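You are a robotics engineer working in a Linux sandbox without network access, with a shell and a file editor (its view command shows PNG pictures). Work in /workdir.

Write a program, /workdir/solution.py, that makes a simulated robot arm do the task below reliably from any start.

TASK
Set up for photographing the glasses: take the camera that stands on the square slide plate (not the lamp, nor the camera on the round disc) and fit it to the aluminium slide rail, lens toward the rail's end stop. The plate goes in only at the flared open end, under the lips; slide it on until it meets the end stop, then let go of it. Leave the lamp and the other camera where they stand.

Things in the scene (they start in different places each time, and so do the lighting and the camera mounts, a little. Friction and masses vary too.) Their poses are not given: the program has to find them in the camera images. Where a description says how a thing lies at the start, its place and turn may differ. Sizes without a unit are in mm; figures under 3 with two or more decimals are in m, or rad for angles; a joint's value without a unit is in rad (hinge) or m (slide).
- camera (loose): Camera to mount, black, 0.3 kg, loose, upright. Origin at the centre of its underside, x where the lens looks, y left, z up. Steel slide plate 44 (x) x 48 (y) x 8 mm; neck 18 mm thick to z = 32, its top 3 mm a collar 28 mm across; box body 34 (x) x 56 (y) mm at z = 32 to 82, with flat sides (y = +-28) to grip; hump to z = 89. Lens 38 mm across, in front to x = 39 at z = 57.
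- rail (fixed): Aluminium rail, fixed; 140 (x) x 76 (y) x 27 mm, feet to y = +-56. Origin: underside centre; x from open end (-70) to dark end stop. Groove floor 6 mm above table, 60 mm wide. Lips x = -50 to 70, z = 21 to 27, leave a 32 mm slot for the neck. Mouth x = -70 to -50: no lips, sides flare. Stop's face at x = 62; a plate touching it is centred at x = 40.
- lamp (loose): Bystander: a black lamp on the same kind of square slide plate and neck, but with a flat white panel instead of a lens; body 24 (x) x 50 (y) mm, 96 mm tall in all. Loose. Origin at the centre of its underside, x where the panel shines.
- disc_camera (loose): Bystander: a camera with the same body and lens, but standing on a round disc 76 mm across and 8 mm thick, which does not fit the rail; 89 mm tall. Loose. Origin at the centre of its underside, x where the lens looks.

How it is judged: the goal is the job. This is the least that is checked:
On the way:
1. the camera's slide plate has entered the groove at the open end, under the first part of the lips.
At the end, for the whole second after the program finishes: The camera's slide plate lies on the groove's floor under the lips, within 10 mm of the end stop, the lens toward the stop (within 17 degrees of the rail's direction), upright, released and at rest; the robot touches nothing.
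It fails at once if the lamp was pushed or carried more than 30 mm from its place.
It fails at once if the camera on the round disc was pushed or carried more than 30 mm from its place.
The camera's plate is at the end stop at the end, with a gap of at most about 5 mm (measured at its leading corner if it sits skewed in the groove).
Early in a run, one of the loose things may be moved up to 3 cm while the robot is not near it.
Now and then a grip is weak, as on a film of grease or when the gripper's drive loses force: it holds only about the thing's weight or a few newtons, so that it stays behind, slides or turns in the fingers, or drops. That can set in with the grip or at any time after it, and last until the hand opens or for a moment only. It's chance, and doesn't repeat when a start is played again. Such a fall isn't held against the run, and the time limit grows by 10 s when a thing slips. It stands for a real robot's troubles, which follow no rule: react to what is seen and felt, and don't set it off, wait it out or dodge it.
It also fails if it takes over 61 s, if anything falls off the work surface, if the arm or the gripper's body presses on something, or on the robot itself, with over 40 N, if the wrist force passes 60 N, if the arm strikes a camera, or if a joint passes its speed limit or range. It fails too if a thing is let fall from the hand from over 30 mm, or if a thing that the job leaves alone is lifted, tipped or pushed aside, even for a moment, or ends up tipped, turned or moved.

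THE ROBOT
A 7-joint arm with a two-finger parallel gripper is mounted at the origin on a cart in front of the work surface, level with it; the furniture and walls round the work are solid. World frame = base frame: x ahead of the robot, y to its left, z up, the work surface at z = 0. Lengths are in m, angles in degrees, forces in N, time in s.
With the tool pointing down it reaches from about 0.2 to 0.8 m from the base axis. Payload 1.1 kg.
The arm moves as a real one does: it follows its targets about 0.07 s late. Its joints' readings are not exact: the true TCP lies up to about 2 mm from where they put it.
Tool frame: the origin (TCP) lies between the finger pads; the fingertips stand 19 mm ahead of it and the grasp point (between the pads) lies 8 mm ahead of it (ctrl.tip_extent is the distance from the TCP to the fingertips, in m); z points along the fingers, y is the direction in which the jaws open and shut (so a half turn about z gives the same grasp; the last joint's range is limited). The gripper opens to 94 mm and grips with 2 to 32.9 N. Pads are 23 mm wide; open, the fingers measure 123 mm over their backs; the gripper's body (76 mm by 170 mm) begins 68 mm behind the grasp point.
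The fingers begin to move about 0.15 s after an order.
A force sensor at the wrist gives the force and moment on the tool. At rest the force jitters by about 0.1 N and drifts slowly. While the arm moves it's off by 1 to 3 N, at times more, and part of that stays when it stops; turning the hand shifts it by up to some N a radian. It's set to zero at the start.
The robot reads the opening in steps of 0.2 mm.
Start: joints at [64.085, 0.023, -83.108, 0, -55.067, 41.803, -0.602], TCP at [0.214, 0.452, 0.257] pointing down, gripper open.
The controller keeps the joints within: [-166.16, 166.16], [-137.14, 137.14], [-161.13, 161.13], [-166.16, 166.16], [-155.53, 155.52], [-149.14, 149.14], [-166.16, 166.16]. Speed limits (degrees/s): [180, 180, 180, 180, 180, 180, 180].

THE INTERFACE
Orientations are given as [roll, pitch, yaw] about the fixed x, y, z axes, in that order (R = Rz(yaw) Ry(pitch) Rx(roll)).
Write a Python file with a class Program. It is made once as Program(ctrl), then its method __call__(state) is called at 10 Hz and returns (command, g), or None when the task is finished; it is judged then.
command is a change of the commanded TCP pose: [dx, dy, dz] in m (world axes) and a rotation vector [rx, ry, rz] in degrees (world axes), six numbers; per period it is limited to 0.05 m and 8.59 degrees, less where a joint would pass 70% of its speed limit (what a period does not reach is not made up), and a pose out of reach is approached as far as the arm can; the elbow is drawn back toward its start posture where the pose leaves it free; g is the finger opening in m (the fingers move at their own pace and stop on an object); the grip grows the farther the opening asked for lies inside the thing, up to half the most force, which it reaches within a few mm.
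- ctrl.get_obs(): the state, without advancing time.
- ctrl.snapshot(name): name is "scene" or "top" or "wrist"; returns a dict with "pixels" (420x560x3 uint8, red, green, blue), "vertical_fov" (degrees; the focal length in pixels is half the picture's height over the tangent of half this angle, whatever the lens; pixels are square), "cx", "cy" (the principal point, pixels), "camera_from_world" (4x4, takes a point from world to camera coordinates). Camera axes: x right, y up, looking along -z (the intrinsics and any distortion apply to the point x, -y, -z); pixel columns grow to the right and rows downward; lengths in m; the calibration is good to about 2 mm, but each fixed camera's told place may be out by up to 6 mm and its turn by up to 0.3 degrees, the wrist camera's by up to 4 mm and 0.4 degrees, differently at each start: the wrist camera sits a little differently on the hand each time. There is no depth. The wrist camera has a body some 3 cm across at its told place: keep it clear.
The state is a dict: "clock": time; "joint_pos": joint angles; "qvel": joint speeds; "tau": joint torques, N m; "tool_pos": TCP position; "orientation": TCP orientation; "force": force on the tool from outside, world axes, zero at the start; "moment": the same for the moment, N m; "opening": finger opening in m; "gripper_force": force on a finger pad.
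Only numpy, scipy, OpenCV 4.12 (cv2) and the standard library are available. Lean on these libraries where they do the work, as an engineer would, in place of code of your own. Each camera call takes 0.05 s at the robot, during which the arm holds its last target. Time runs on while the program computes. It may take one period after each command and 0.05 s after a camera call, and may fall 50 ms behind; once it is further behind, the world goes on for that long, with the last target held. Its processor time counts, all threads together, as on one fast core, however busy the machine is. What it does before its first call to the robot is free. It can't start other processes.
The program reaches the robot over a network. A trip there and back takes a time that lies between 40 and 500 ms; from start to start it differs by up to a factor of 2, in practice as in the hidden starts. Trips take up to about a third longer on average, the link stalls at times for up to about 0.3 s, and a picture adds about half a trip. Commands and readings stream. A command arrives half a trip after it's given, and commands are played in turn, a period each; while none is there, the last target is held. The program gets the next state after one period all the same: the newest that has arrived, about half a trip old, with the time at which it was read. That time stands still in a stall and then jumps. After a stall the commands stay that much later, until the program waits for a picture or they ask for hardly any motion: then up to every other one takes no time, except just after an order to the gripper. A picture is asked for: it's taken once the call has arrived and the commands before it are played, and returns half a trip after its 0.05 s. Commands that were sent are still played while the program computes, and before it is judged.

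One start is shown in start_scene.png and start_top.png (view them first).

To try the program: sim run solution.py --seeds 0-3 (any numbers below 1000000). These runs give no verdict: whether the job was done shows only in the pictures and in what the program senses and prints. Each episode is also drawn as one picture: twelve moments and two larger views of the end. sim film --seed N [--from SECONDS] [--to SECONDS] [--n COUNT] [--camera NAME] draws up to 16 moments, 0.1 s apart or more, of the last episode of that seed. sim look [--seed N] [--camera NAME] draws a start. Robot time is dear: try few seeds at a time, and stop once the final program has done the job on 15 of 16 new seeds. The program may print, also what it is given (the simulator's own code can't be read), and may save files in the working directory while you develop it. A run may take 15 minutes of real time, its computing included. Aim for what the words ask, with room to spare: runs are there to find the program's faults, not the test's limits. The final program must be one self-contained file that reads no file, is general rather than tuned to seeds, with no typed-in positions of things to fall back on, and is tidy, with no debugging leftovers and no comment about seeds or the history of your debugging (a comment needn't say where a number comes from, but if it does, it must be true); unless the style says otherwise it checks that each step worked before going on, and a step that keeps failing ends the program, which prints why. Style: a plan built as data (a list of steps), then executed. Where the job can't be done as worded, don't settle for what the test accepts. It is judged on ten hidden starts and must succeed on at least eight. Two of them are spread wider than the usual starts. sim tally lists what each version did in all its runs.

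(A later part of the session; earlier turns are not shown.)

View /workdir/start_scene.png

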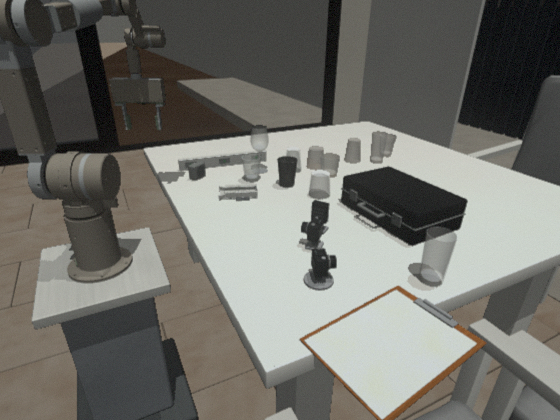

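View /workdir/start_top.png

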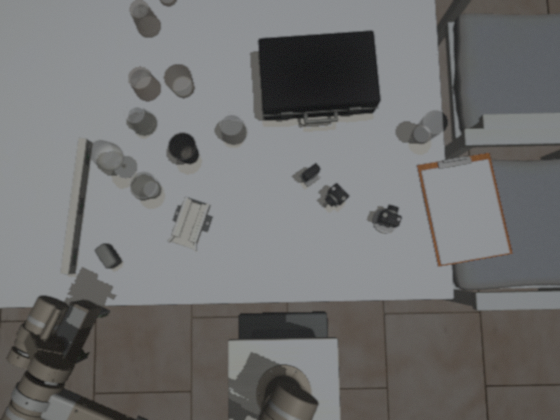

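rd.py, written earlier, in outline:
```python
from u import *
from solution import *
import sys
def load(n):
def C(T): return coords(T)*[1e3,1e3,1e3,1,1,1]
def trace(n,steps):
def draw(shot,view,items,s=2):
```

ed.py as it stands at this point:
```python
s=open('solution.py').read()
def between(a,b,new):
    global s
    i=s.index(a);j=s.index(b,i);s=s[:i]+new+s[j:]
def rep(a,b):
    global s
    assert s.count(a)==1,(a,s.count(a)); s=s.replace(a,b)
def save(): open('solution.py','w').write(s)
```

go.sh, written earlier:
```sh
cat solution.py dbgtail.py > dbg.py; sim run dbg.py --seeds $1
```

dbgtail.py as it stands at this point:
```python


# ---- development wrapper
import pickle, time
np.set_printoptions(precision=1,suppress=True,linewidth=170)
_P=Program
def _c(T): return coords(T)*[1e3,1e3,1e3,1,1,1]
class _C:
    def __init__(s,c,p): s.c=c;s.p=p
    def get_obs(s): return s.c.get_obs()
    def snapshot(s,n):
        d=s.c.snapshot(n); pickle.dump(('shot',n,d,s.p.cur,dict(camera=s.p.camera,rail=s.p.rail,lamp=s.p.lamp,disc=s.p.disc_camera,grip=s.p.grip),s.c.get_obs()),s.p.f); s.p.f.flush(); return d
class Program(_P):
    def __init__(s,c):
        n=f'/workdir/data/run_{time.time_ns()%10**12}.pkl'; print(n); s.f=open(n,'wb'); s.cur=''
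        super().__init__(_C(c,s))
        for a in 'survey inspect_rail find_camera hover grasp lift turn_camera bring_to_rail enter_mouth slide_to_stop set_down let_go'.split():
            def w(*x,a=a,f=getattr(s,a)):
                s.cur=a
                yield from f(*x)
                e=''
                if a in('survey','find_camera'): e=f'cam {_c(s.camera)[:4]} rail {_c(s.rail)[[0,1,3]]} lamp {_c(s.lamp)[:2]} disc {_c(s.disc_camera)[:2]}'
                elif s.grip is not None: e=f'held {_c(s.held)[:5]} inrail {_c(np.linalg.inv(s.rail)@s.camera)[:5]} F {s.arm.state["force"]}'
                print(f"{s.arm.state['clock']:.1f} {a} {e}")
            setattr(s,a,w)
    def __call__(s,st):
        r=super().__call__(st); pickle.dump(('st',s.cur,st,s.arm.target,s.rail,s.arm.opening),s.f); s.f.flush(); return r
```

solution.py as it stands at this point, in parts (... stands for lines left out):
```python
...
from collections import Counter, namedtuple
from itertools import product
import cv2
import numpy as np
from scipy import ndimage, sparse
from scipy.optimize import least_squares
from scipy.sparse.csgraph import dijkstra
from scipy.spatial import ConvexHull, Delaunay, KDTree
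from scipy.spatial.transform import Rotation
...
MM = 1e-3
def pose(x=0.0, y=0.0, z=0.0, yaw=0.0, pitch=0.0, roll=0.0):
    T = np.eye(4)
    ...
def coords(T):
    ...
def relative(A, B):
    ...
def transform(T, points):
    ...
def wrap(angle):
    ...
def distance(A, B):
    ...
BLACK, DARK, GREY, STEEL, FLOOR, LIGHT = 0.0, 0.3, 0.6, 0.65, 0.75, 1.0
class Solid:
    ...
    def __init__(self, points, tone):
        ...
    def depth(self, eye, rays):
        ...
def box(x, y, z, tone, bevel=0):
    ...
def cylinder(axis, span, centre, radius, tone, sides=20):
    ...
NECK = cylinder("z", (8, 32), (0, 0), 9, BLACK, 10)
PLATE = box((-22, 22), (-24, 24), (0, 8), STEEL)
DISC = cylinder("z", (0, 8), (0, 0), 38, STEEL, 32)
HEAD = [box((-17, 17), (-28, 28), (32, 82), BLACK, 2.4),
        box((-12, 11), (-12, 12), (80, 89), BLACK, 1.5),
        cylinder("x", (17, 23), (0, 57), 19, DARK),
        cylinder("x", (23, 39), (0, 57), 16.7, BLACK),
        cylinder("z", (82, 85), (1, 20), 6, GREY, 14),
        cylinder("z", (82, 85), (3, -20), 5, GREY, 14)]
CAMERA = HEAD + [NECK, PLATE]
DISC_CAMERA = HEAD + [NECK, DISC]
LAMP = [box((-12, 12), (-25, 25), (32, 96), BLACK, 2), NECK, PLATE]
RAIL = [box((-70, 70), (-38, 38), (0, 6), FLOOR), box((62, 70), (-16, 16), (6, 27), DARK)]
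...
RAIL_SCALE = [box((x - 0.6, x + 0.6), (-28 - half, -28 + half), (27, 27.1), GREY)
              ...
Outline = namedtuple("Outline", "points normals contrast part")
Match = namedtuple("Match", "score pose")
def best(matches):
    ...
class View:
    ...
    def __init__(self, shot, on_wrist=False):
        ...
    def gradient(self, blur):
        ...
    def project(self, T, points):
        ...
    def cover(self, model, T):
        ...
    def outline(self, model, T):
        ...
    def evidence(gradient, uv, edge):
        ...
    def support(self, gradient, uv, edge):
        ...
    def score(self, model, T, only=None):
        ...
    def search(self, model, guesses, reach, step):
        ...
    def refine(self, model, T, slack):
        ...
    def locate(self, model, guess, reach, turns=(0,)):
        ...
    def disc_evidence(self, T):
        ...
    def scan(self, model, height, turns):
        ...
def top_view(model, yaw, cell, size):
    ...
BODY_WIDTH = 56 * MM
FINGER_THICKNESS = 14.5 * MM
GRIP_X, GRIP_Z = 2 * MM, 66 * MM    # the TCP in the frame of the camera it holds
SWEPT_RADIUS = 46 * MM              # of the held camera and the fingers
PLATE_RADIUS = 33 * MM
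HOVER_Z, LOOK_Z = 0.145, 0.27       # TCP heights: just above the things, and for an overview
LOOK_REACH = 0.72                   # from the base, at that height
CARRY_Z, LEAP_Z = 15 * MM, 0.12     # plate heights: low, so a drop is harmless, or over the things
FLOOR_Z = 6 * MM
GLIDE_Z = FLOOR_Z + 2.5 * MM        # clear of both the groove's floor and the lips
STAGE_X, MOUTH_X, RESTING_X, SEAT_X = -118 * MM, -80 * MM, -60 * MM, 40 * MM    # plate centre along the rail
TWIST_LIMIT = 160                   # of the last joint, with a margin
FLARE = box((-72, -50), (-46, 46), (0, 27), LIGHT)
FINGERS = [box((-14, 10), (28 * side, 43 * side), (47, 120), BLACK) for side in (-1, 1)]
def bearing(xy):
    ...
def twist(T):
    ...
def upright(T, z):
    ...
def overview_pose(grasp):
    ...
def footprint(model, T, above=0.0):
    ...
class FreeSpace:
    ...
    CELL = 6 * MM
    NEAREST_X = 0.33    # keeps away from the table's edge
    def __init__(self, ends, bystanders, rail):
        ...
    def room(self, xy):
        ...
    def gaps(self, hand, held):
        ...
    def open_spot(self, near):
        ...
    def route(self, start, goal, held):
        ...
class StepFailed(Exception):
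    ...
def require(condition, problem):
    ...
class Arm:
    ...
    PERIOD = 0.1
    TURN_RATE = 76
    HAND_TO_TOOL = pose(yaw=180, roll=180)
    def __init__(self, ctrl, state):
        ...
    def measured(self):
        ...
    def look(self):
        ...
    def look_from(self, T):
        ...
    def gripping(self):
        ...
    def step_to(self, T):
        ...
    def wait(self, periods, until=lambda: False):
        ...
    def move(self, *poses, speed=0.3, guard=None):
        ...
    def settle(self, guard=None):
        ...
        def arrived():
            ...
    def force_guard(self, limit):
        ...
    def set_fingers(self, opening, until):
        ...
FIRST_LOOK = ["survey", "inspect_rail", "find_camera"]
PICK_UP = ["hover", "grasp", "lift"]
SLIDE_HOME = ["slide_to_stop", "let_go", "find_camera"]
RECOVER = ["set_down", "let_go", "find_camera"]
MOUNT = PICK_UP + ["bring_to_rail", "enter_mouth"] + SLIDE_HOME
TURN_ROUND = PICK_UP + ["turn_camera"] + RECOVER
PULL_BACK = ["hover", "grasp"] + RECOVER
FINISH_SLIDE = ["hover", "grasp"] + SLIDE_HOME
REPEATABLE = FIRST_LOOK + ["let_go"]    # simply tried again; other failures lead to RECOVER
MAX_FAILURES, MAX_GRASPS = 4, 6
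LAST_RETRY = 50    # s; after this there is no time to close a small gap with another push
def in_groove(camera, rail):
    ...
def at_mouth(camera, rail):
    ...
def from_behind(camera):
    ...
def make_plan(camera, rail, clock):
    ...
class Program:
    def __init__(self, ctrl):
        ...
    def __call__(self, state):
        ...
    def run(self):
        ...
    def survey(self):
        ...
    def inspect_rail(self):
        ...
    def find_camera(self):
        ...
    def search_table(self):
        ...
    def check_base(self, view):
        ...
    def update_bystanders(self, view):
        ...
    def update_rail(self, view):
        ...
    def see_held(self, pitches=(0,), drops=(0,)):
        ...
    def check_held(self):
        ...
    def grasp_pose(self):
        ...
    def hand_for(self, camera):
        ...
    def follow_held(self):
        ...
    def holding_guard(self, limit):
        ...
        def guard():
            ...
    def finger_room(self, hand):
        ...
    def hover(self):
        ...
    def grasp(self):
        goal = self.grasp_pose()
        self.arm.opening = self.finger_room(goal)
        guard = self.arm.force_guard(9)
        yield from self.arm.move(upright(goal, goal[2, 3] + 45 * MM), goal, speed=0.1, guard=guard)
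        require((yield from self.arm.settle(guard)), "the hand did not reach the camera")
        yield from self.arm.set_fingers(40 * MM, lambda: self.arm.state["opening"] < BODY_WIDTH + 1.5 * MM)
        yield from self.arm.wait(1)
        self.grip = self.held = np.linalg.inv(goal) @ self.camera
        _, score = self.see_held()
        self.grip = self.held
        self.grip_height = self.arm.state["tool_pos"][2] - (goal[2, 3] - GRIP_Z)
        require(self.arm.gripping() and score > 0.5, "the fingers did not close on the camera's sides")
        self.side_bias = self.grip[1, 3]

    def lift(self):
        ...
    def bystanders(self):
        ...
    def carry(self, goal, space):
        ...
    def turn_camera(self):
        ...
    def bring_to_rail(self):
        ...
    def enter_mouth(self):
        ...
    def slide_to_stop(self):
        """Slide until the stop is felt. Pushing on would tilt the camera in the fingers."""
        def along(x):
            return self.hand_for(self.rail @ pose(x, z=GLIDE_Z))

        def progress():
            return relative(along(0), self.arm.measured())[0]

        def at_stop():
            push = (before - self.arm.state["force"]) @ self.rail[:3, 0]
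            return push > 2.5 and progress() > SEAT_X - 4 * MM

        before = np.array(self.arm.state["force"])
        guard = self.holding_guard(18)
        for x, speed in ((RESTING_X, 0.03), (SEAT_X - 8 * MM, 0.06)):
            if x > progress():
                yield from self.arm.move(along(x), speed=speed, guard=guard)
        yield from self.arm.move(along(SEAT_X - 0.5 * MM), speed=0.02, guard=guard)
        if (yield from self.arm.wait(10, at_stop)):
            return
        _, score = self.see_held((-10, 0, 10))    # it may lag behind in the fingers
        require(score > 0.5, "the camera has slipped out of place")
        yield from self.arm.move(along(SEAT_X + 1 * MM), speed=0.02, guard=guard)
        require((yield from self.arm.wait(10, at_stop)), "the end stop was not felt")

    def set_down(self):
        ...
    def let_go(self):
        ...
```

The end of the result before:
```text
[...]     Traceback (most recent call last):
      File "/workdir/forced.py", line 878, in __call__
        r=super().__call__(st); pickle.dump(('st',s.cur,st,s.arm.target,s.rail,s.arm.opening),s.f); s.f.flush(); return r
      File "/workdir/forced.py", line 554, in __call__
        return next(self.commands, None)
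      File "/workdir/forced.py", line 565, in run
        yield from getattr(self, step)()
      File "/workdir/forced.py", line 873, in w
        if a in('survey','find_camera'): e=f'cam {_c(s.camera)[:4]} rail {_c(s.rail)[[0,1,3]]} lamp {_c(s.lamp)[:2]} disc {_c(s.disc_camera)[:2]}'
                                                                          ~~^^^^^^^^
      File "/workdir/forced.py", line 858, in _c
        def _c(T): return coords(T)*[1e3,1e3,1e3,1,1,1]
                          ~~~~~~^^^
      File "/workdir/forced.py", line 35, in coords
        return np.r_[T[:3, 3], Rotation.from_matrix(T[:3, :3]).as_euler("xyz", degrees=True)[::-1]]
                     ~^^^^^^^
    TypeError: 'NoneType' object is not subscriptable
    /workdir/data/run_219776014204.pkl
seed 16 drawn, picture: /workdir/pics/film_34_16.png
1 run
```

```bash
cd /workdir; sed -i "s/if a in('survey','find_camera')/if a in('inspect_rail','find_camera')/" dbgtail.py forced.py; sim run forced.py --seeds 16 | grep -v -E "let_go $|printed"
```

```text
seed 16: ran (44.67 s, 1.34 s of it while the program computed)
  peaks (forces smoothed over 0.04 s; joint_speed as a share of its limit): {'wrist_N': 5.09, 'joint_speed': 0.31}
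    /workdir/data/run_232172857701.pkl
    1.5 survey 
    3.7 inspect_rail cam [ 498.9 -278.9    0.    32.9] rail [609.5 179.2   1. ] lamp [645.2 -83.1] disc [456.   98.4]
    6.0 find_camera cam [ 499.5 -274.7   -0.2   30.8] rail [609.5 179.2   1. ] lamp [645.2 -83.1] disc [456.   98.4]
    7.6 s: hover failed: this camera stands on the disc
    7.6 set_down 
    11.4 s: find_camera failed: the camera was not where it was last seen
    14.6 find_camera cam [449.6 -74.8  -0.3   8.5] rail [609.5 179.2   1. ] lamp [645.2 -83.1] disc [ 499.5 -276.4]
    16.3 hover 
    19.1 grasp held [ -2.9   0.6 -64.4   0.6   1. ] inrail [-164.8 -249.6    1.9    8.1    0.9] F [-0.7 -0.5  0. ]
    20.0 s: lift failed: the camera has slipped out of place
    21.7 set_down held [ -5.2   0.7 -79.5   0.2   2.8] inrail [-167.1 -249.7    0.     7.8    0. ] F [-0.8  0.7  2.2]
    24.4 find_camera cam [447.  -73.8  -0.8   8.4] rail [609.5 179.2   1. ] lamp [645.2 -83.1] disc [ 499.5 -276.6]
    26.1 hover 
    28.9 grasp held [ -2.7   0.6 -64.6   0.6   1. ] inrail [-167.4 -249.1    1.7    8.2    0.9] F [-1.  -0.   0.3]
    29.9 lift held [ -2.8   0.5 -64.4   0.6   1.1] inrail [-167.4 -249.1   17.     8.3    1. ] F [-1.   0.3 -2.2]
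    32.8 bring_to_rail held [ -2.8   0.6 -64.7   0.5   1. ] inrail [-121.     0.6   17.6    0.7    0.9] F [-0.8 -0.2 -2.2]
    35.1 enter_mouth held [ -2.8   0.6 -64.8   0.5   0.9] inrail [-79.7   0.6  11.2   0.3   0.7] F [-0.8  0.2 -2.4]
    39.8 s: slide_to_stop failed: the camera has slipped out of place
    40.4 set_down held [ -2.8   0.6 -64.8   0.5   0.9] inrail [32.   0.2 10.9  0.5  0.8] F [-5.1 -0.  -2.1]
    43.2 find_camera cam [647.8 181.    5.3   1.2] rail [609.8 179.5   1. ] lamp [645.2 -83.1] disc [ 499.8 -275.7]
    Camera mounted: 2.0 mm from the stop, 0.8 mm off centre, turned 0.2 degrees.
seed 16 drawn, picture: /workdir/pics/film_35_16.png
1 run
```

```bash
cd /workdir; python3 -c "
from rd import *
trace('857701',['slide_to_stop','set_down']);sheet('857701',2,[14,15,16,17])" | awk '$2>34' 
```

View /workdir/m.png

```text
slide 34.6 [-77.1  -0.4  74.9] [-76.9   0.1  76.5] F [-0.6  0.5 -2.4] 55.8 16.4
slide 35.2 [-75.2  -0.4  74.9] [-77.2  -0.   75.9] F [-0.9  0.2 -2.4] 55.8 16.4
slide 35.3 [-72.3  -0.4  74.9] [-77.2  -0.   75.9] F [-0.9  0.2 -2.4] 55.8 16.4
slide 35.4 [-69.5  -0.5  75. ] [-77.3  -0.   75.6] F [-0.9  0.4 -2.5] 55.8 16.4
slide 35.5 [-66.7  -0.5  75. ] [-77.7  -0.2  74.2] F [-0.4  0.4 -2. ] 55.8 16.4
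slide 35.6 [-63.8  -0.5  75. ] [-78.1  -0.3  72.2] F [-2.3 -0.6  2.5] 55.8 16.4
slide 35.7 [-61.   -0.5  75. ] [-75.2  -0.4  72.7] F [-1.   0.6 -2.1] 55.8 16.4
slide 35.8 [-59.1  -0.6  75. ] [-71.8  -0.7  73.6] F [-0.5  0.1 -2. ] 55.8 16.4
slide 35.9 [-58.2  -0.6  75. ] [-67.8  -0.5  74.5] F [-0.7  0.5 -2.3] 55.8 16.4
slide 36.0 [-56.2  -0.6  75. ] [-63.8  -0.4  75.2] F [-0.6  0.3 -2.2] 55.8 16.4
slide 36.1 [-52.4  -0.6  75. ] [-60.9  -0.4  75.4] F [-0.7  0.2 -2.4] 55.8 16.4
slide 36.2 [-46.7  -0.6  75. ] [-58.8  -0.3  75.6] F [-0.6  0.3 -2.2] 55.8 16.4
slide 36.3 [-40.9  -0.6  75. ] [-57.8  -0.4  75.7] F [-0.8  0.2 -2.5] 55.8 16.4
slide 36.4 [-35.2  -0.6  75. ] [-55.5  -0.3  75.9] F [-0.8  0.4 -2.7] 55.8 16.4
slide 36.5 [-29.4  -0.6  75. ] [-51.6  -0.2  76. ] F [-1.4  0.4 -2.8] 55.8 16.4
slide 36.6 [-23.7  -0.6  75. ] [-45.7  -0.2  75.9] F [-0.9  1.1 -2.9] 55.8 16.4
slide 36.7 [-17.9  -0.6  75. ] [-39.3  -0.2  75.7] F [-1.4  0.1 -2. ] 55.8 16.4
slide 36.8 [-12.2  -0.6  75. ] [-34.1  -0.3  75.6] F [-1.1  0.5 -2.9] 55.8 16.4
slide 36.9 [-6.4 -0.6 75. ] [-27.9  -0.3  75.7] F [-1.1 -0.1 -2.7] 55.8 16.4
slide 37.0 [-0.7 -0.6 75. ] [-22.1  -0.3  75.8] F [-1.2  1.1 -2.5] 55.8 16.4
slide 37.1 [ 5.1 -0.6 75. ] [-16.8  -0.3  75.8] F [-0.5  0.5 -1.9] 55.8 16.4
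slide 37.2 [10.8 -0.6 75. ] [-10.6  -0.3  75.8] F [-1.1  0.6 -2.1] 55.8 16.4
slide 37.3 [16.6 -0.6 75. ] [-4.9 -0.3 75.8] F [-0.9 -0.  -3. ] 55.8 16.4
slide 37.4 [22.3 -0.6 75. ] [ 0.4 -0.3 75.8] F [-0.   0.7 -3.1] 55.8 16.4
slide 37.5 [28.1 -0.6 75. ] [ 6.6 -0.3 75.8] F [-0.1 -0.  -2.4] 55.8 16.4
slide 37.6 [31.9 -0.6 75. ] [12.4 -0.3 75.8] F [-1.   0.5 -2.2] 55.8 16.4
slide 37.7 [33.8 -0.6 75. ] [15.7 -0.3 75.8] F [-1.1  1.  -1.4] 55.8 16.4
slide 37.7 [34.5 -0.6 75. ] [15.7 -0.3 75.8] F [-1.1  1.  -1.4] 55.8 16.4
slide 37.9 [35.7 -0.6 75. ] [28.9 -0.2 75.7] F [-0.3 -0.2 -2.7] 55.8 16.4
slide 38.0 [37.6 -0.6 75. ] [28.9 -0.4 75.5] F [-1.1 -0.3 -2.6] 55.8 16.4
slide 38.1 [39.5 -0.6 75. ] [30.9 -0.  76. ] F [-0.8  0.5 -2.5] 55.8 16.4
slide 38.2 [40.7 -0.6 75. ] [34.1 -0.2 76.1] F [-0.8  0.6 -2.9] 55.8 16.4
slide 38.3 [41.3 -0.6 75. ] [34.7 -0.4 75.8] F [-1.3  0.3 -2.5] 55.8 16.4
slide 38.4 [41.3 -0.6 75. ] [35.4 -0.4 75.8] F [-1.7  0.4 -2.6] 55.8 16.4
slide 38.5 [41.3 -0.6 75. ] [37.6 -0.3 76. ] F [-0.9  0.3 -2.3] 55.8 16.4
slide 38.6 [41.3 -0.6 75. ] [39.4 -0.3 76. ] F [-0.8  0.4 -2.8] 55.8 16.4
slide 38.7 [41.3 -0.6 75. ] [40.5 -0.3 75.8] F [-2.1  0.3 -2.4] 55.8 16.4
slide 38.8 [41.3 -0.6 75. ] [40.7 -0.4 75.4] F [-2.5  0.5 -2.3] 55.8 16.4
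slide 38.9 [41.3 -0.6 75. ] [40.7 -0.4 75.3] F [-2.9  0.3 -2.4] 55.8 16.4
slide 39.0 [41.3 -0.6 75. ] [40.7 -0.4 75.3] F [-2.9  0.4 -2.3] 55.8 16.4
slide 39.1 [41.3 -0.6 75. ] [40.7 -0.4 75.4] F [-2.9  0.2 -2.3] 55.8 16.4
slide 39.2 [41.3 -0.6 75. ] [40.7 -0.4 75.3] F [-3.   0.3 -2.3] 55.8 16.4
slide 39.3 [41.3 -0.6 75. ] [40.7 -0.4 75.3] F [-2.9  0.5 -2.3] 55.8 16.4
set_d 39.4 [41.3 -0.6 75. ] [40.7 -0.4 75.3] F [-3.   0.4 -2.3] 55.8 16.4
set_d 39.9 [41.3 -0.6 75. ] [41.  -0.3 75.6] F [-4.9 -0.1 -2.3] 55.8 16.4
```

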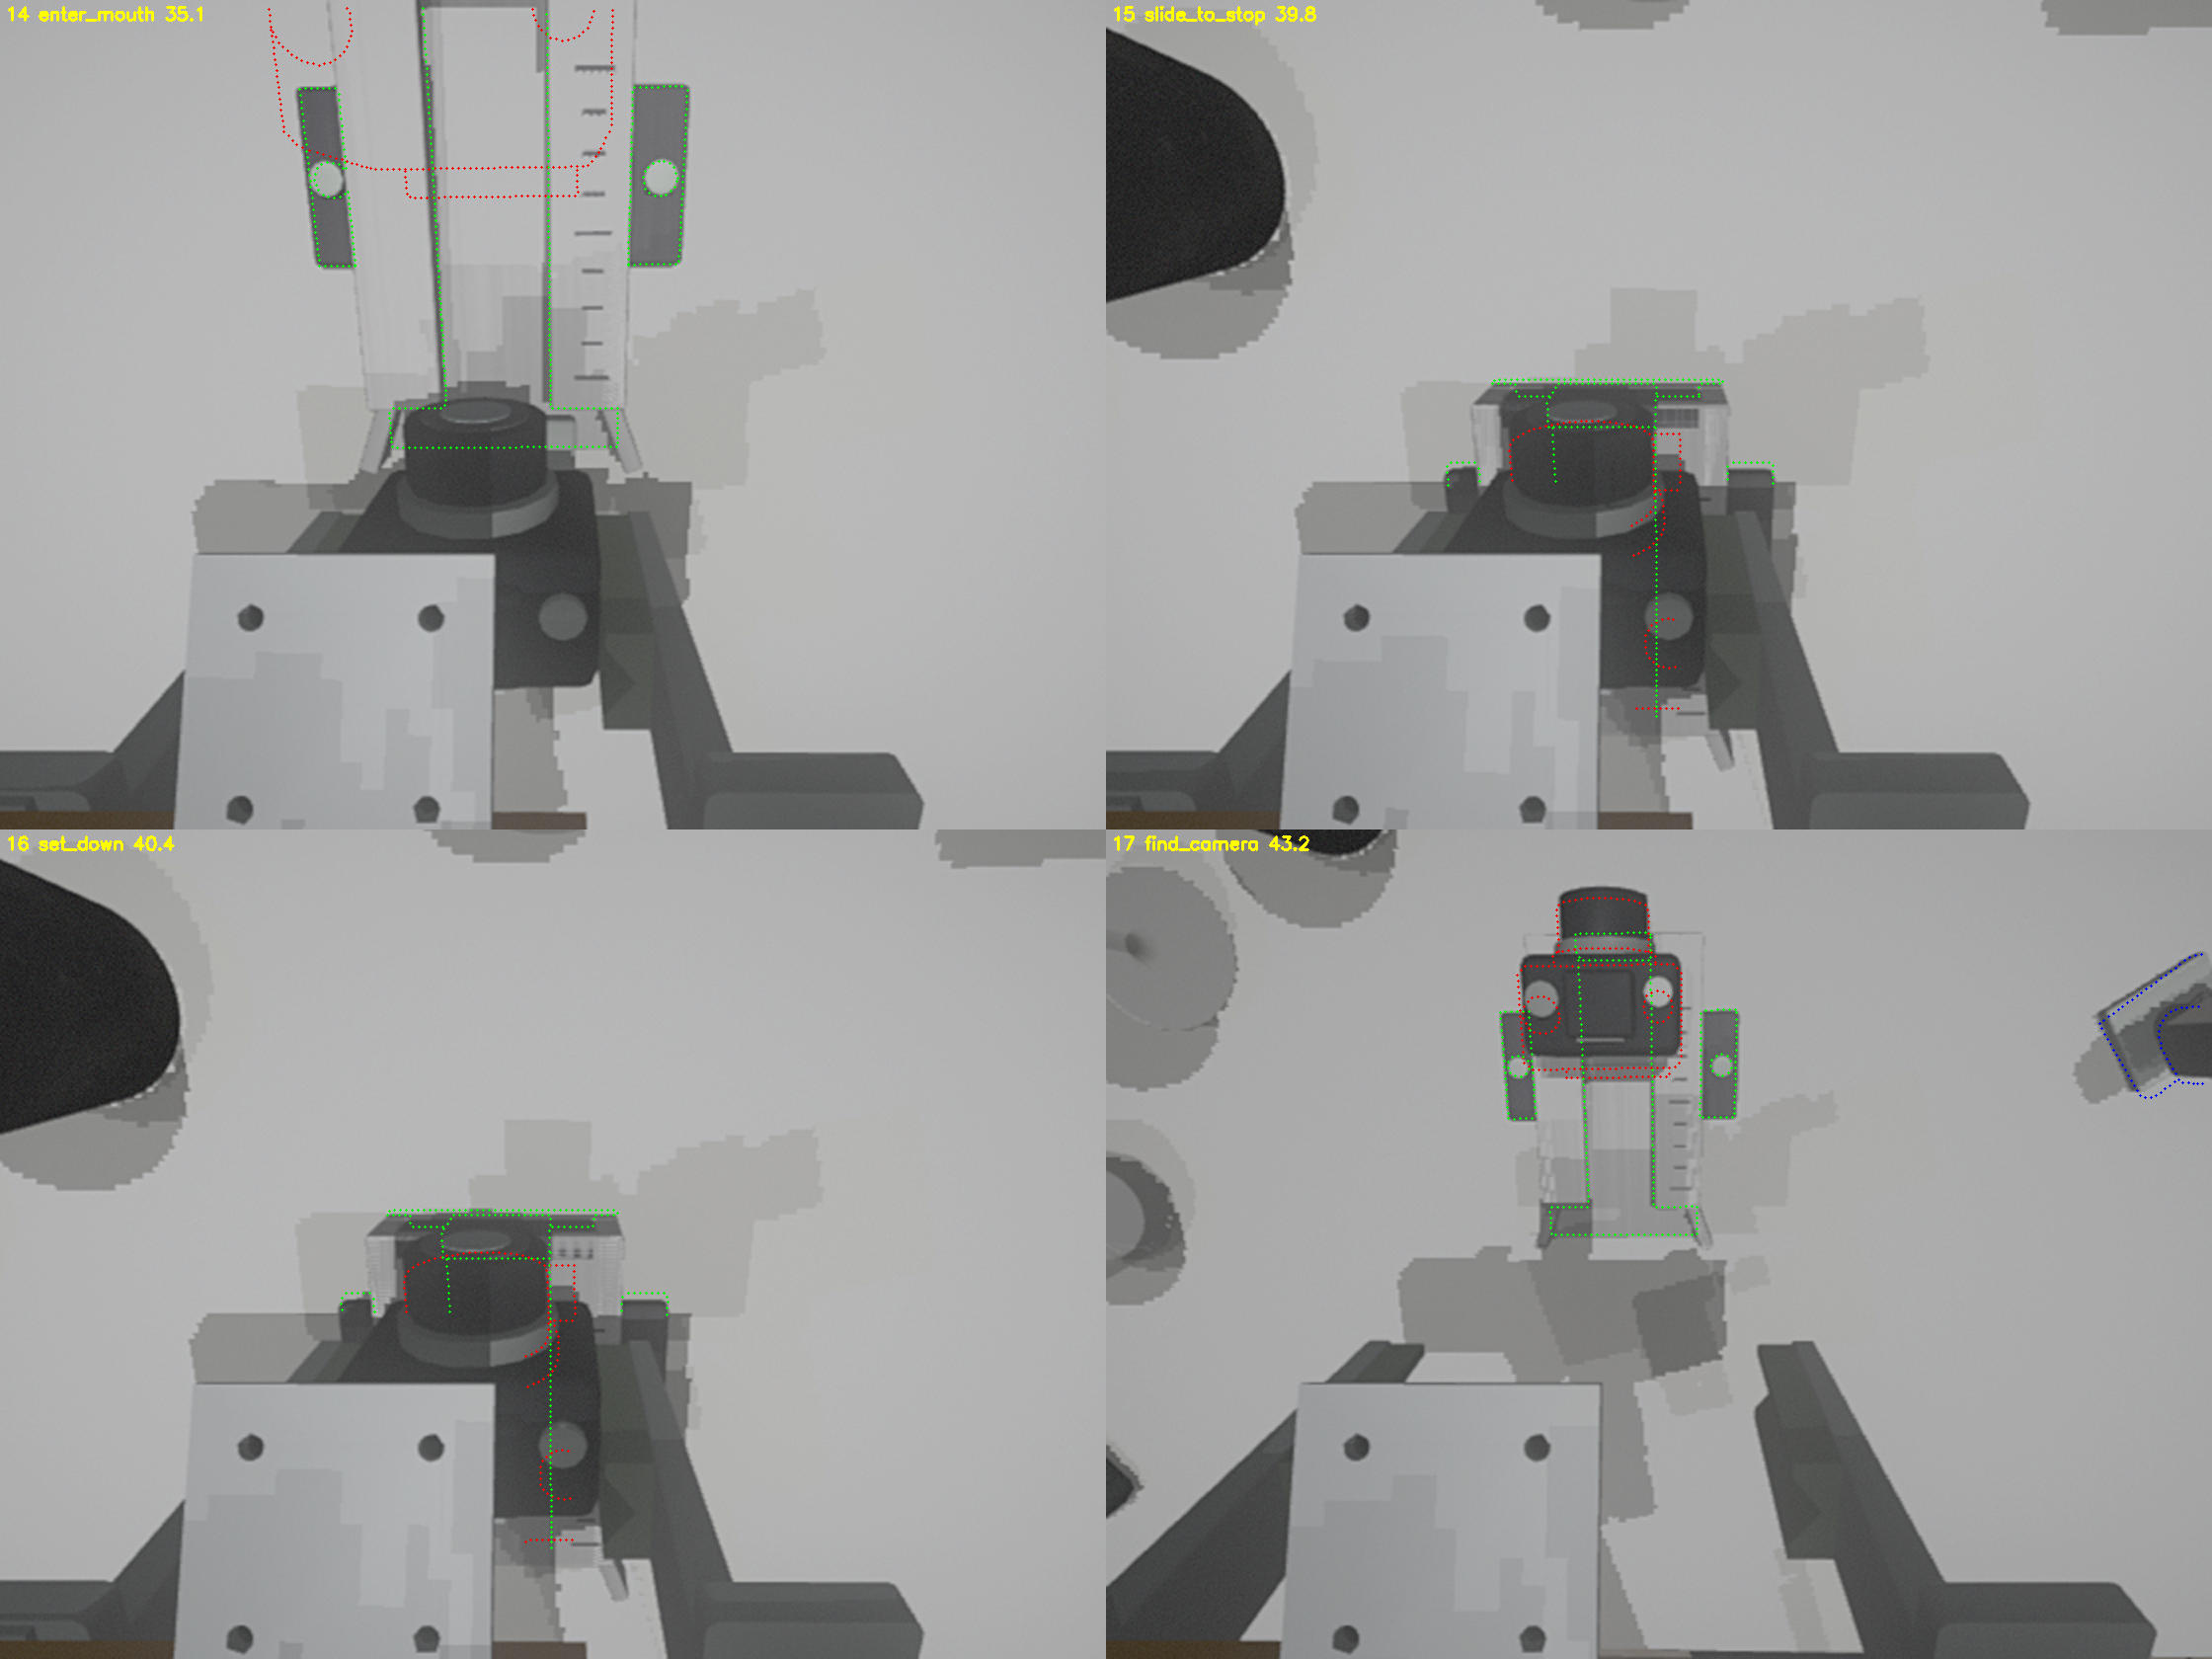

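```bash
cd /workdir; python3 - <<'E'
from ed import *
rep("push > 2.5","push > 1.8")
between("        _, score = self.see_held((-10, 0, 10))","        yield from self.arm.move(along(SEAT_X + 1",'''        self.see_held((-10, 0, 10))    # it may lag behind in the fingers
        if at_stop():
            return
''')
rep('''        require(self.arm.gripping() and score > 0.5, "the fingers did not close on the camera's sides")
''','''        seen = score > 0.5 or in_groove(self.camera, self.rail)    # the dark stop can mask the lens
        require(self.arm.gripping() and seen, "the fingers did not close on the camera's sides")
''')
save()
E
sed -n '/    def hover/,$p' solution.py; sim run solution.py --seeds 100-103
```

```text
    def hover(self):
        """Stand just above the grasp and measure the camera closely."""
        view = yield from self.arm.look_from(upright(self.grasp_pose(), HOVER_Z))
        camera = view.locate(HEAD, self.camera, 10 * MM, (-4, 0, 4))
        require(camera.score > 0.5, "the camera is not below the hand")
        self.camera = camera.pose
        if not in_groove(self.camera, self.rail):
            self.check_base(view)
            self.update_bystanders(view)

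    def grasp(self):
        goal = self.grasp_pose()
        self.arm.opening = self.finger_room(goal)
        guard = self.arm.force_guard(9)
        yield from self.arm.move(upright(goal, goal[2, 3] + 45 * MM), goal, speed=0.1, guard=guard)
        require((yield from self.arm.settle(guard)), "the hand did not reach the camera")
        yield from self.arm.set_fingers(40 * MM, lambda: self.arm.state["opening"] < BODY_WIDTH + 1.5 * MM)
        yield from self.arm.wait(1)
        self.grip = self.held = np.linalg.inv(goal) @ self.camera
        _, score = self.see_held()
        self.grip = self.held
        self.grip_height = self.arm.state["tool_pos"][2] - (goal[2, 3] - GRIP_Z)
        seen = score > 0.5 or in_groove(self.camera, self.rail)    # the dark stop can mask the lens
        require(self.arm.gripping() and seen, "the fingers did not close on the camera's sides")
        self.side_bias = self.grip[1, 3]

    def lift(self):
        yield from self.arm.move(self.arm.target @ pose(z=CARRY_Z), speed=0.08, guard=self.holding_guard(15))
        yield from self.arm.wait(2)
        self.update_bystanders(self.check_held())

    def bystanders(self):
        return [(LAMP, self.lamp), (DISC_CAMERA, self.disc_camera)]

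    def carry(self, goal, space):
        route = space.route(self.arm.target, goal, self.held)
        if route:
            yield from self.arm.move(*route, speed=0.18, guard=self.holding_guard(12))
        else:
            rise = pose(z=LEAP_Z - CARRY_Z)
            for T in (rise @ self.arm.target, rise @ goal, goal):
                yield from self.arm.move(T, speed=0.25, guard=self.follow_held)
        yield from self.arm.wait(2)

    def turn_camera(self):
        """Turn the camera at an open spot, so that it can be grasped from the lens's side."""
        start = self.arm.target
        space = FreeSpace([start], self.bystanders(), self.rail)
        spot = space.open_spot(start)
        yield from self.carry(pose(*spot, start[2, 3], bearing(spot) + np.copysign(60, twist(start))), space)

    def bring_to_rail(self):
        """Hold the camera in front of the rail, or right over its mouth if a bystander is in the way."""
        goal = self.hand_for(self.rail @ pose(STAGE_X, z=CARRY_Z))
        space = FreeSpace([self.arm.target, goal], self.bystanders(), self.rail)
        if space.gaps(goal, self.held)[0] < 8 * MM:
            goal = self.hand_for(self.rail @ pose(MOUTH_X - 4 * MM, z=CARRY_Z))
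            require(space.gaps(goal, self.held)[0] > 3 * MM, "a bystander blocks the rail's mouth")
        yield from self.carry(goal, space)
        self.update_rail(self.check_held())

    def enter_mouth(self):
        """Lower the plate's front into the mouth, where there are no lips."""
        guard = self.holding_guard(14)
        above, inside = (self.hand_for(self.rail @ pose(MOUTH_X, z=z)) for z in (CARRY_Z, GLIDE_Z))
        yield from self.arm.move(above, speed=0.07, guard=guard)
        yield from self.arm.move(inside, speed=0.03, guard=guard)
        yield from self.arm.settle(guard)
        self.update_rail(self.check_held())
        _, y, _, yaw = relative(self.rail, self.camera)[:4]
        require(abs(y) < 5 * MM and abs(yaw) < 5, "the plate is not in line with the groove")

    def slide_to_stop(self):
        """Slide until the stop is felt. Pushing on would tilt the camera in the fingers."""
        def along(x):
            return self.hand_for(self.rail @ pose(x, z=GLIDE_Z))

        def progress():
            return relative(along(0), self.arm.measured())[0]

        def at_stop():
            push = (before - self.arm.state["force"]) @ self.rail[:3, 0]
            return push > 1.8 and progress() > SEAT_X - 4 * MM

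        before = np.array(self.arm.state["force"])
        guard = self.holding_guard(18)
        for x, speed in ((RESTING_X, 0.03), (SEAT_X - 8 * MM, 0.06)):
            if x > progress():
                yield from self.arm.move(along(x), speed=speed, guard=guard)
        yield from self.arm.move(along(SEAT_X - 0.5 * MM), speed=0.02, guard=guard)
        if (yield from self.arm.wait(10, at_stop)):
            return
        self.see_held((-10, 0, 10))    # it may lag behind in the fingers
        if at_stop():
            return
        yield from self.arm.move(along(SEAT_X + 1 * MM), speed=0.02, guard=guard)
        require((yield from self.arm.wait(10, at_stop)), "the end stop was not felt")

    def set_down(self):
        """Stand the camera upright, if it is still held: in the groove, or on bare table."""
        if self.grip is None:
            return
        yield from self.arm.wait(2)
        self.see_held(range(-60, 61, 12), (0, 8 * MM, 16 * MM))
        if not self.arm.gripping() or in_groove(self.camera, self.rail):
            return
        spot = upright(self.camera, 0)
        to_hand = np.linalg.inv(pose(z=-self.grip[2, 3] - self.grip_height) @ self.held)
        if at_mouth(self.camera, self.rail):
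            back = self.rail[:2, 0] * (STAGE_X - relative(self.rail, self.camera)[0])
            spot = pose(*back) @ spot
            yield from self.arm.move(pose(*back) @ self.arm.target, speed=0.06)
        if abs(coords(self.camera)[4]) > 5:
            yield from self.arm.move(spot @ pose(z=10 * MM) @ to_hand, speed=0.06)
        yield from self.arm.move(spot @ to_hand, speed=0.06)
        yield from self.arm.settle()
        self.camera = spot

    def let_go(self):
        """Open the fingers and rise clear of the things."""
        opening = self.finger_room(self.arm.target)
        opened = yield from self.arm.set_fingers(opening, lambda: self.arm.state["opening"] > opening - 4 * MM)
        require(opened, "the fingers did not open")
        self.grip = None
        if self.arm.target[2, 3] < HOVER_Z - 5 * MM:
            yield from self.arm.move(upright(self.arm.target, HOVER_Z), speed=0.2)
seed 100: ran (23.67 s, 0.68 s of it while the program computed)
  peaks (forces smoothed over 0.04 s; joint_speed as a share of its limit): {'wrist_N': 5.02, 'joint_speed': 0.29}
  printed:
    Camera mounted: 0.7 mm from the stop, 0.3 mm off centre, turned 0.1 degrees.
seed 101: ran (23.83 s, 0.75 s of it while the program computed)
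  peaks (forces smoothed over 0.04 s; joint_speed as a share of its limit): {'wrist_N': 4.5, 'joint_speed': 0.3}
  printed:
    Camera mounted: 1.1 mm from the stop, 1.3 mm off centre, turned 0.3 degrees.
seed 102: ran (22.88 s, 0.6 s of it while the program computed)
  peaks (forces smoothed over 0.04 s; joint_speed as a share of its limit): {'wrist_N': 5.02, 'joint_speed': 0.22}
  printed:
    Camera mounted: 0.8 mm from the stop, 1.0 mm off centre, turned 0.5 degrees.
seed 103: ran (23.63 s, 0.61 s of it while the program computed)
  peaks (forces smoothed over 0.04 s; joint_speed as a share of its limit): {'wrist_N': 5.0, 'joint_speed': 0.4}
  printed:
    Camera mounted: -0.4 mm from the stop, 0.7 mm off centre, turned 0.0 degrees.
seed 100 drawn, picture: /workdir/pics/film_39_100.png
seed 101 drawn, picture: /workdir/pics/film_39_101.png
seed 102 drawn, picture: /workdir/pics/film_39_102.png
seed 103 drawn, picture: /workdir/pics/film_39_103.png
4 run
```

```bash
cd /workdir; for r in 104-107 108-111; do sim run solution.py --seeds $r | grep -v -E "printed|drawn"; done
```

```text
seed 104: ran (24.6 s, 0.63 s of it while the program computed)
  peaks (forces smoothed over 0.04 s; joint_speed as a share of its limit): {'wrist_N': 4.66, 'joint_speed': 0.36}
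    5.7 s: hover failed: the camera is not below the hand
    Camera mounted: 1.1 mm from the stop, 0.8 mm off centre, turned 0.2 degrees.
seed 105: ran (25.92 s, 0.57 s of it while the program computed)
  peaks (forces smoothed over 0.04 s; joint_speed as a share of its limit): {'wrist_N': 4.5, 'joint_speed': 0.25}
    Camera mounted: 0.6 mm from the stop, 1.6 mm off centre, turned -0.4 degrees.
seed 106: ran (25.22 s, 0.66 s of it while the program computed)
  peaks (forces smoothed over 0.04 s; joint_speed as a share of its limit): {'wrist_N': 5.14, 'joint_speed': 0.27}
    Camera mounted: 1.2 mm from the stop, 0.5 mm off centre, turned 0.4 degrees.
seed 107: ran (33.93 s, 0.67 s of it while the program computed)
  peaks (forces smoothed over 0.04 s; joint_speed as a share of its limit): {'wrist_N': 4.69, 'joint_speed': 0.42}
    Camera mounted: 0.9 mm from the stop, 0.4 mm off centre, turned 0.4 degrees.
4 run
seed 108: ran (33.23 s, 0.79 s of it while the program computed)
  peaks (forces smoothed over 0.04 s; joint_speed as a share of its limit): {'wrist_N': 5.68, 'joint_speed': 0.42}
    Camera mounted: 0.6 mm from the stop, 0.4 mm off centre, turned 0.7 degrees.
seed 109: ran (47.46 s, 0.83 s of it while the program computed)
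  peaks (forces smoothed over 0.04 s; joint_speed as a share of its limit): {'wrist_N': 5.2, 'joint_speed': 0.42}
    35.8 s: slide_to_stop failed: the end stop was not felt
    Camera mounted: 1.3 mm from the stop, -0.6 mm off centre, turned 0.4 degrees.
seed 110: ran (24.44 s, 0.54 s of it while the program computed)
  peaks (forces smoothed over 0.04 s; joint_speed as a share of its limit): {'wrist_N': 4.83, 'joint_speed': 0.37}
    Camera mounted: 1.0 mm from the stop, 0.7 mm off centre, turned 0.4 degrees.
seed 111: ran (24.4 s, 0.63 s of it while the program computed)
  peaks (forces smoothed over 0.04 s; joint_speed as a share of its limit): {'wrist_N': 8.13, 'joint_speed': 0.29}
    Camera mounted: 0.4 mm from the stop, 0.7 mm off centre, turned 0.3 degrees.
4 run
```

```bash
cd /workdir; sim run solution.py --seeds 112-115 | grep -v -E "printed|drawn"; python3 -c "
import cv2,glob,numpy as np
o=[]
for s in range(100,116):
    im=cv2.imread(glob.glob(f'pics/film_*_{s}.png')[0])
    a=im[675:1000,130:480]; a=cv2.resize(a,(240,222)); b=cv2.resize(im[740:990,760:1070],(275,222))
    t=np.hstack([a,b]);cv2.putText(t,str(s),(3,20),0,.7,(0,0,255),2);o.append(t)
cv2.imwrite('m.png',np.vstack([np.hstack(o[i:i+4]) for i in range(0,16,4)]))
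o=[]
for s in range(100,116):
    im=cv2.imread(glob.glob(f'pics/film_*_{s}.png')[0])
    c=lambda r,k: cv2.resize(im[225*r+60:225*r+170,300*k+100:300*k+260],None,fx=1.55,fy=1.55,interpolation=cv2.INTER_CUBIC)
    t=np.hstack([c(0,0),c(2,3)]);cv2.putText(t,str(s),(3,160),0,.7,(0,0,255),2);o.append(t)
cv2.imwrite('m2.png',np.vstack([np.hstack(o[i:i+4]) for i in range(0,16,4)]))"; sim tally | tail -12
```

View /workdir/m.png

View /workdir/m2.png

```text
seed 112: ran (24.81 s, 0.65 s of it while the program computed)
  peaks (forces smoothed over 0.04 s; joint_speed as a share of its limit): {'wrist_N': 5.22, 'joint_speed': 0.22}
    Camera mounted: 1.0 mm from the stop, 1.5 mm off centre, turned 0.1 degrees.
seed 113: ran (35.18 s, 0.64 s of it while the program computed)
  peaks (forces smoothed over 0.04 s; joint_speed as a share of its limit): {'wrist_N': 5.52, 'joint_speed': 0.42}
    Camera mounted: 0.9 mm from the stop, 0.2 mm off centre, turned 0.2 degrees.
seed 114: ran (35.42 s, 0.62 s of it while the program computed)
  peaks (forces smoothed over 0.04 s; joint_speed as a share of its limit): {'wrist_N': 5.7, 'joint_speed': 0.42}
    Camera mounted: 0.8 mm from the stop, 0.9 mm off centre, turned 0.2 degrees.
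seed 115: ran (23.12 s, 0.57 s of it while the program computed)
  peaks (forces smoothed over 0.04 s; joint_speed as a share of its limit): {'wrist_N': 5.21, 'joint_speed': 0.31}
    Camera mounted: 0.5 mm from the stop, 0.2 mm off centre, turned 0.3 degrees.
4 run
version 7, dbg.py: 4 runs, on seeds 7-10; peak wrist force 8 N, highest fall 0 mm, largest shift of a thing to be left alone 0 mm
version 8, inj_11.py: 1 runs, on seeds 11; peak wrist force 6 N, highest fall 0 mm, largest shift of a thing to be left alone 0 mm
version 9, inj_12.py: 1 runs, on seeds 12; peak wrist force 6 N, highest fall 0 mm, largest shift of a thing to be left alone 0 mm
version 10, inj_13.py: 1 runs, on seeds 13; peak wrist force 7 N, highest fall 7 mm, largest shift of a thing to be left alone 0 mm
version 11, inj_7.py: 1 runs, on seeds 7; peak wrist force 6 N, highest fall 0 mm, largest shift of a thing to be left alone 0 mm
version 12, inj_8.py: 1 runs, on seeds 8; peak wrist force 7 N, highest fall 0 mm, largest shift of a thing to be left alone 0 mm
version 13, inj_14.py: 1 runs, on seeds 14; peak wrist force 8 N, highest fall 0 mm, largest shift of a thing to be left alone 0 mm
version 14, inj_14.py: 1 runs, on seeds 14; peak wrist force 5 N, highest fall 0 mm, largest shift of a thing to be left alone 0 mm
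version 15, inj_15.py: 1 runs, on seeds 15; peak wrist force 4 N, highest fall 6 mm, largest shift of a thing to be left alone 0 mm
version 16, forced.py: 1 runs, on seeds 16; peak wrist force 0 N, highest fall 0 mm, largest shift of a thing to be left alone 0 mm
version 17, forced.py: 1 runs, on seeds 16; peak wrist force 5 N, highest fall 0 mm, largest shift of a thing to be left alone 0 mm
version 18, solution.py as it stands: 16 runs, on seeds 100-115; peak wrist force 8 N, highest fall 1 mm, largest shift of a thing to be left alone 0 mm
```

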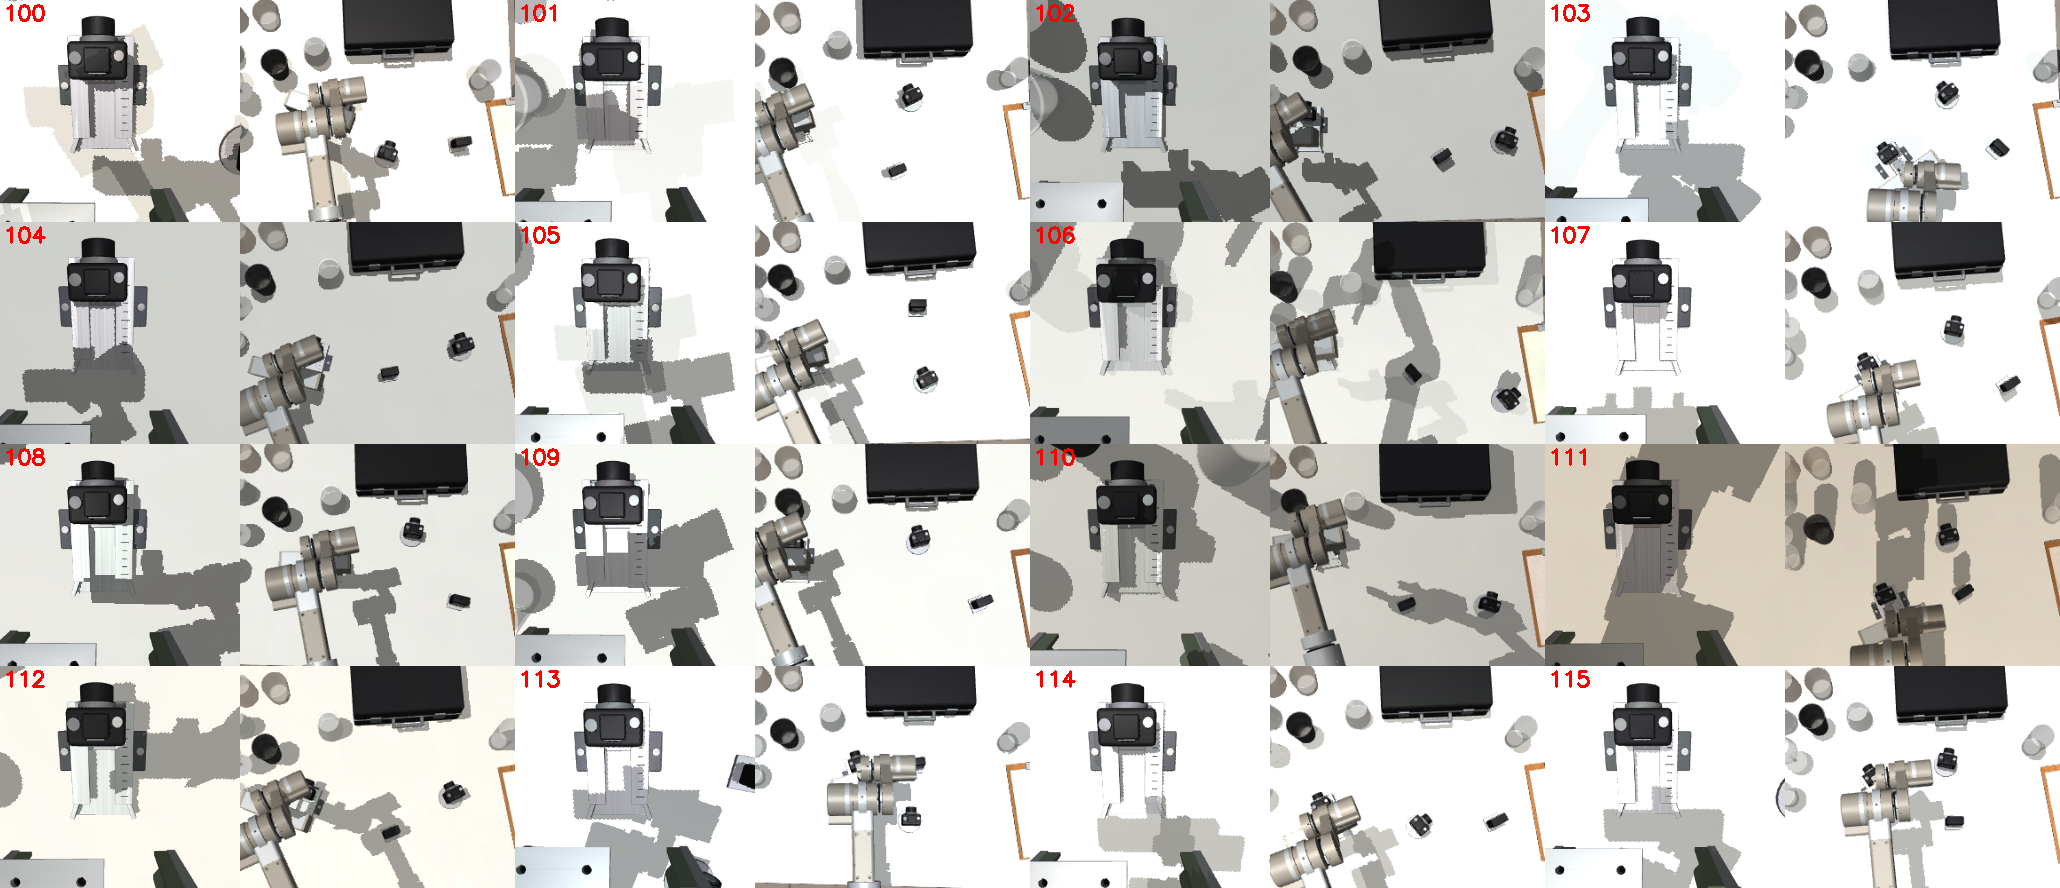

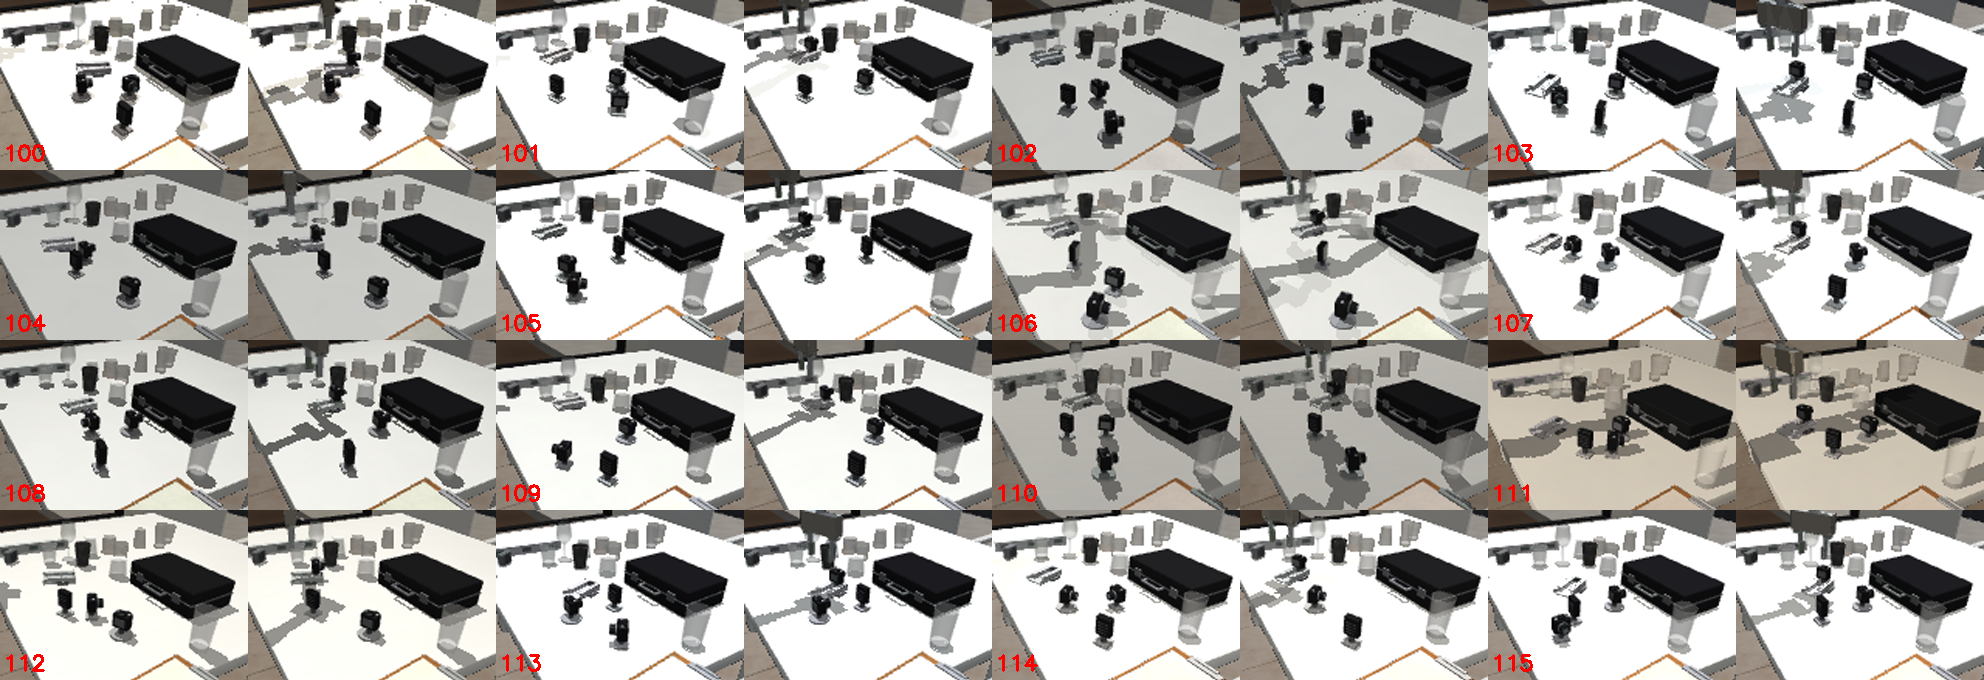

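```bash
cd /workdir; sim tally | head -7; grep -n -i -E "seed|debug|pickle|open\(|todo" solution.py; head -22 solution.py; python3 - <<'E'
import ast,re
s=open('solution.py').read();t=ast.parse(s)
names={n.name for n in ast.walk(t) if isinstance(n,(ast.FunctionDef,ast.ClassDef))}|{n.id for n in ast.walk(t) if isinstance(n,ast.Name)}|{a.name for n in ast.walk(t) if isinstance(n,(ast.Import,ast.ImportFrom)) for a in n.names}
print('used once:',[n for n in names if len(re.findall(r'\b'+n+r'\b',s))==1])
E
mkdir -p dev; mv explore*.py survey.py inj* forced.py dbg*.py t[1-5].py u.py dr.py rd.py ed.py vis.py ctl.py go.sh m*.png data dev/; rm -rf __pycache__; ls
```

```text
versions 1-6: 21 runs
version 7, dbg.py: 4 runs, on seeds 7-10; peak wrist force 8 N, highest fall 0 mm, largest shift of a thing to be left alone 0 mm
version 8, inj_11.py: 1 runs, on seeds 11; peak wrist force 6 N, highest fall 0 mm, largest shift of a thing to be left alone 0 mm
version 9, inj_12.py: 1 runs, on seeds 12; peak wrist force 6 N, highest fall 0 mm, largest shift of a thing to be left alone 0 mm
version 10, inj_13.py: 1 runs, on seeds 13; peak wrist force 7 N, highest fall 7 mm, largest shift of a thing to be left alone 0 mm
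version 11, inj_7.py: 1 runs, on seeds 7; peak wrist force 6 N, highest fall 0 mm, largest shift of a thing to be left alone 0 mm
version 12, inj_8.py: 1 runs, on seeds 8; peak wrist force 7 N, highest fall 0 mm, largest shift of a thing to be left alone 0 mm
"""Fit the camera on the square plate into the slide rail.

The fixed cameras tell roughly where everything is; the wrist camera measures it
by fitting the outlines of simple solid models. The held camera and the rail are
measured in the same picture, so the wrist camera's mounting error cancels out.
The job is a list of steps (see make_plan). Each step checks its result; after a
failed one the camera is set down and found again, and a new plan is made.
"""
from collections import Counter, namedtuple
from itertools import product

import cv2
import numpy as np
from scipy import ndimage, sparse
from scipy.optimize import least_squares
from scipy.sparse.csgraph import dijkstra
from scipy.spatial import ConvexHull, Delaunay, KDTree
from scipy.spatial.transform import Rotation

cv2.setNumThreads(1)
MM = 1e-3

used once: ['numpy', 'map', 'tuple', '__call__', 'setattr', 'enumerate', 'Exception', 'staticmethod']
dev
pics
solution.py
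start_scene.png
start_top.png
```

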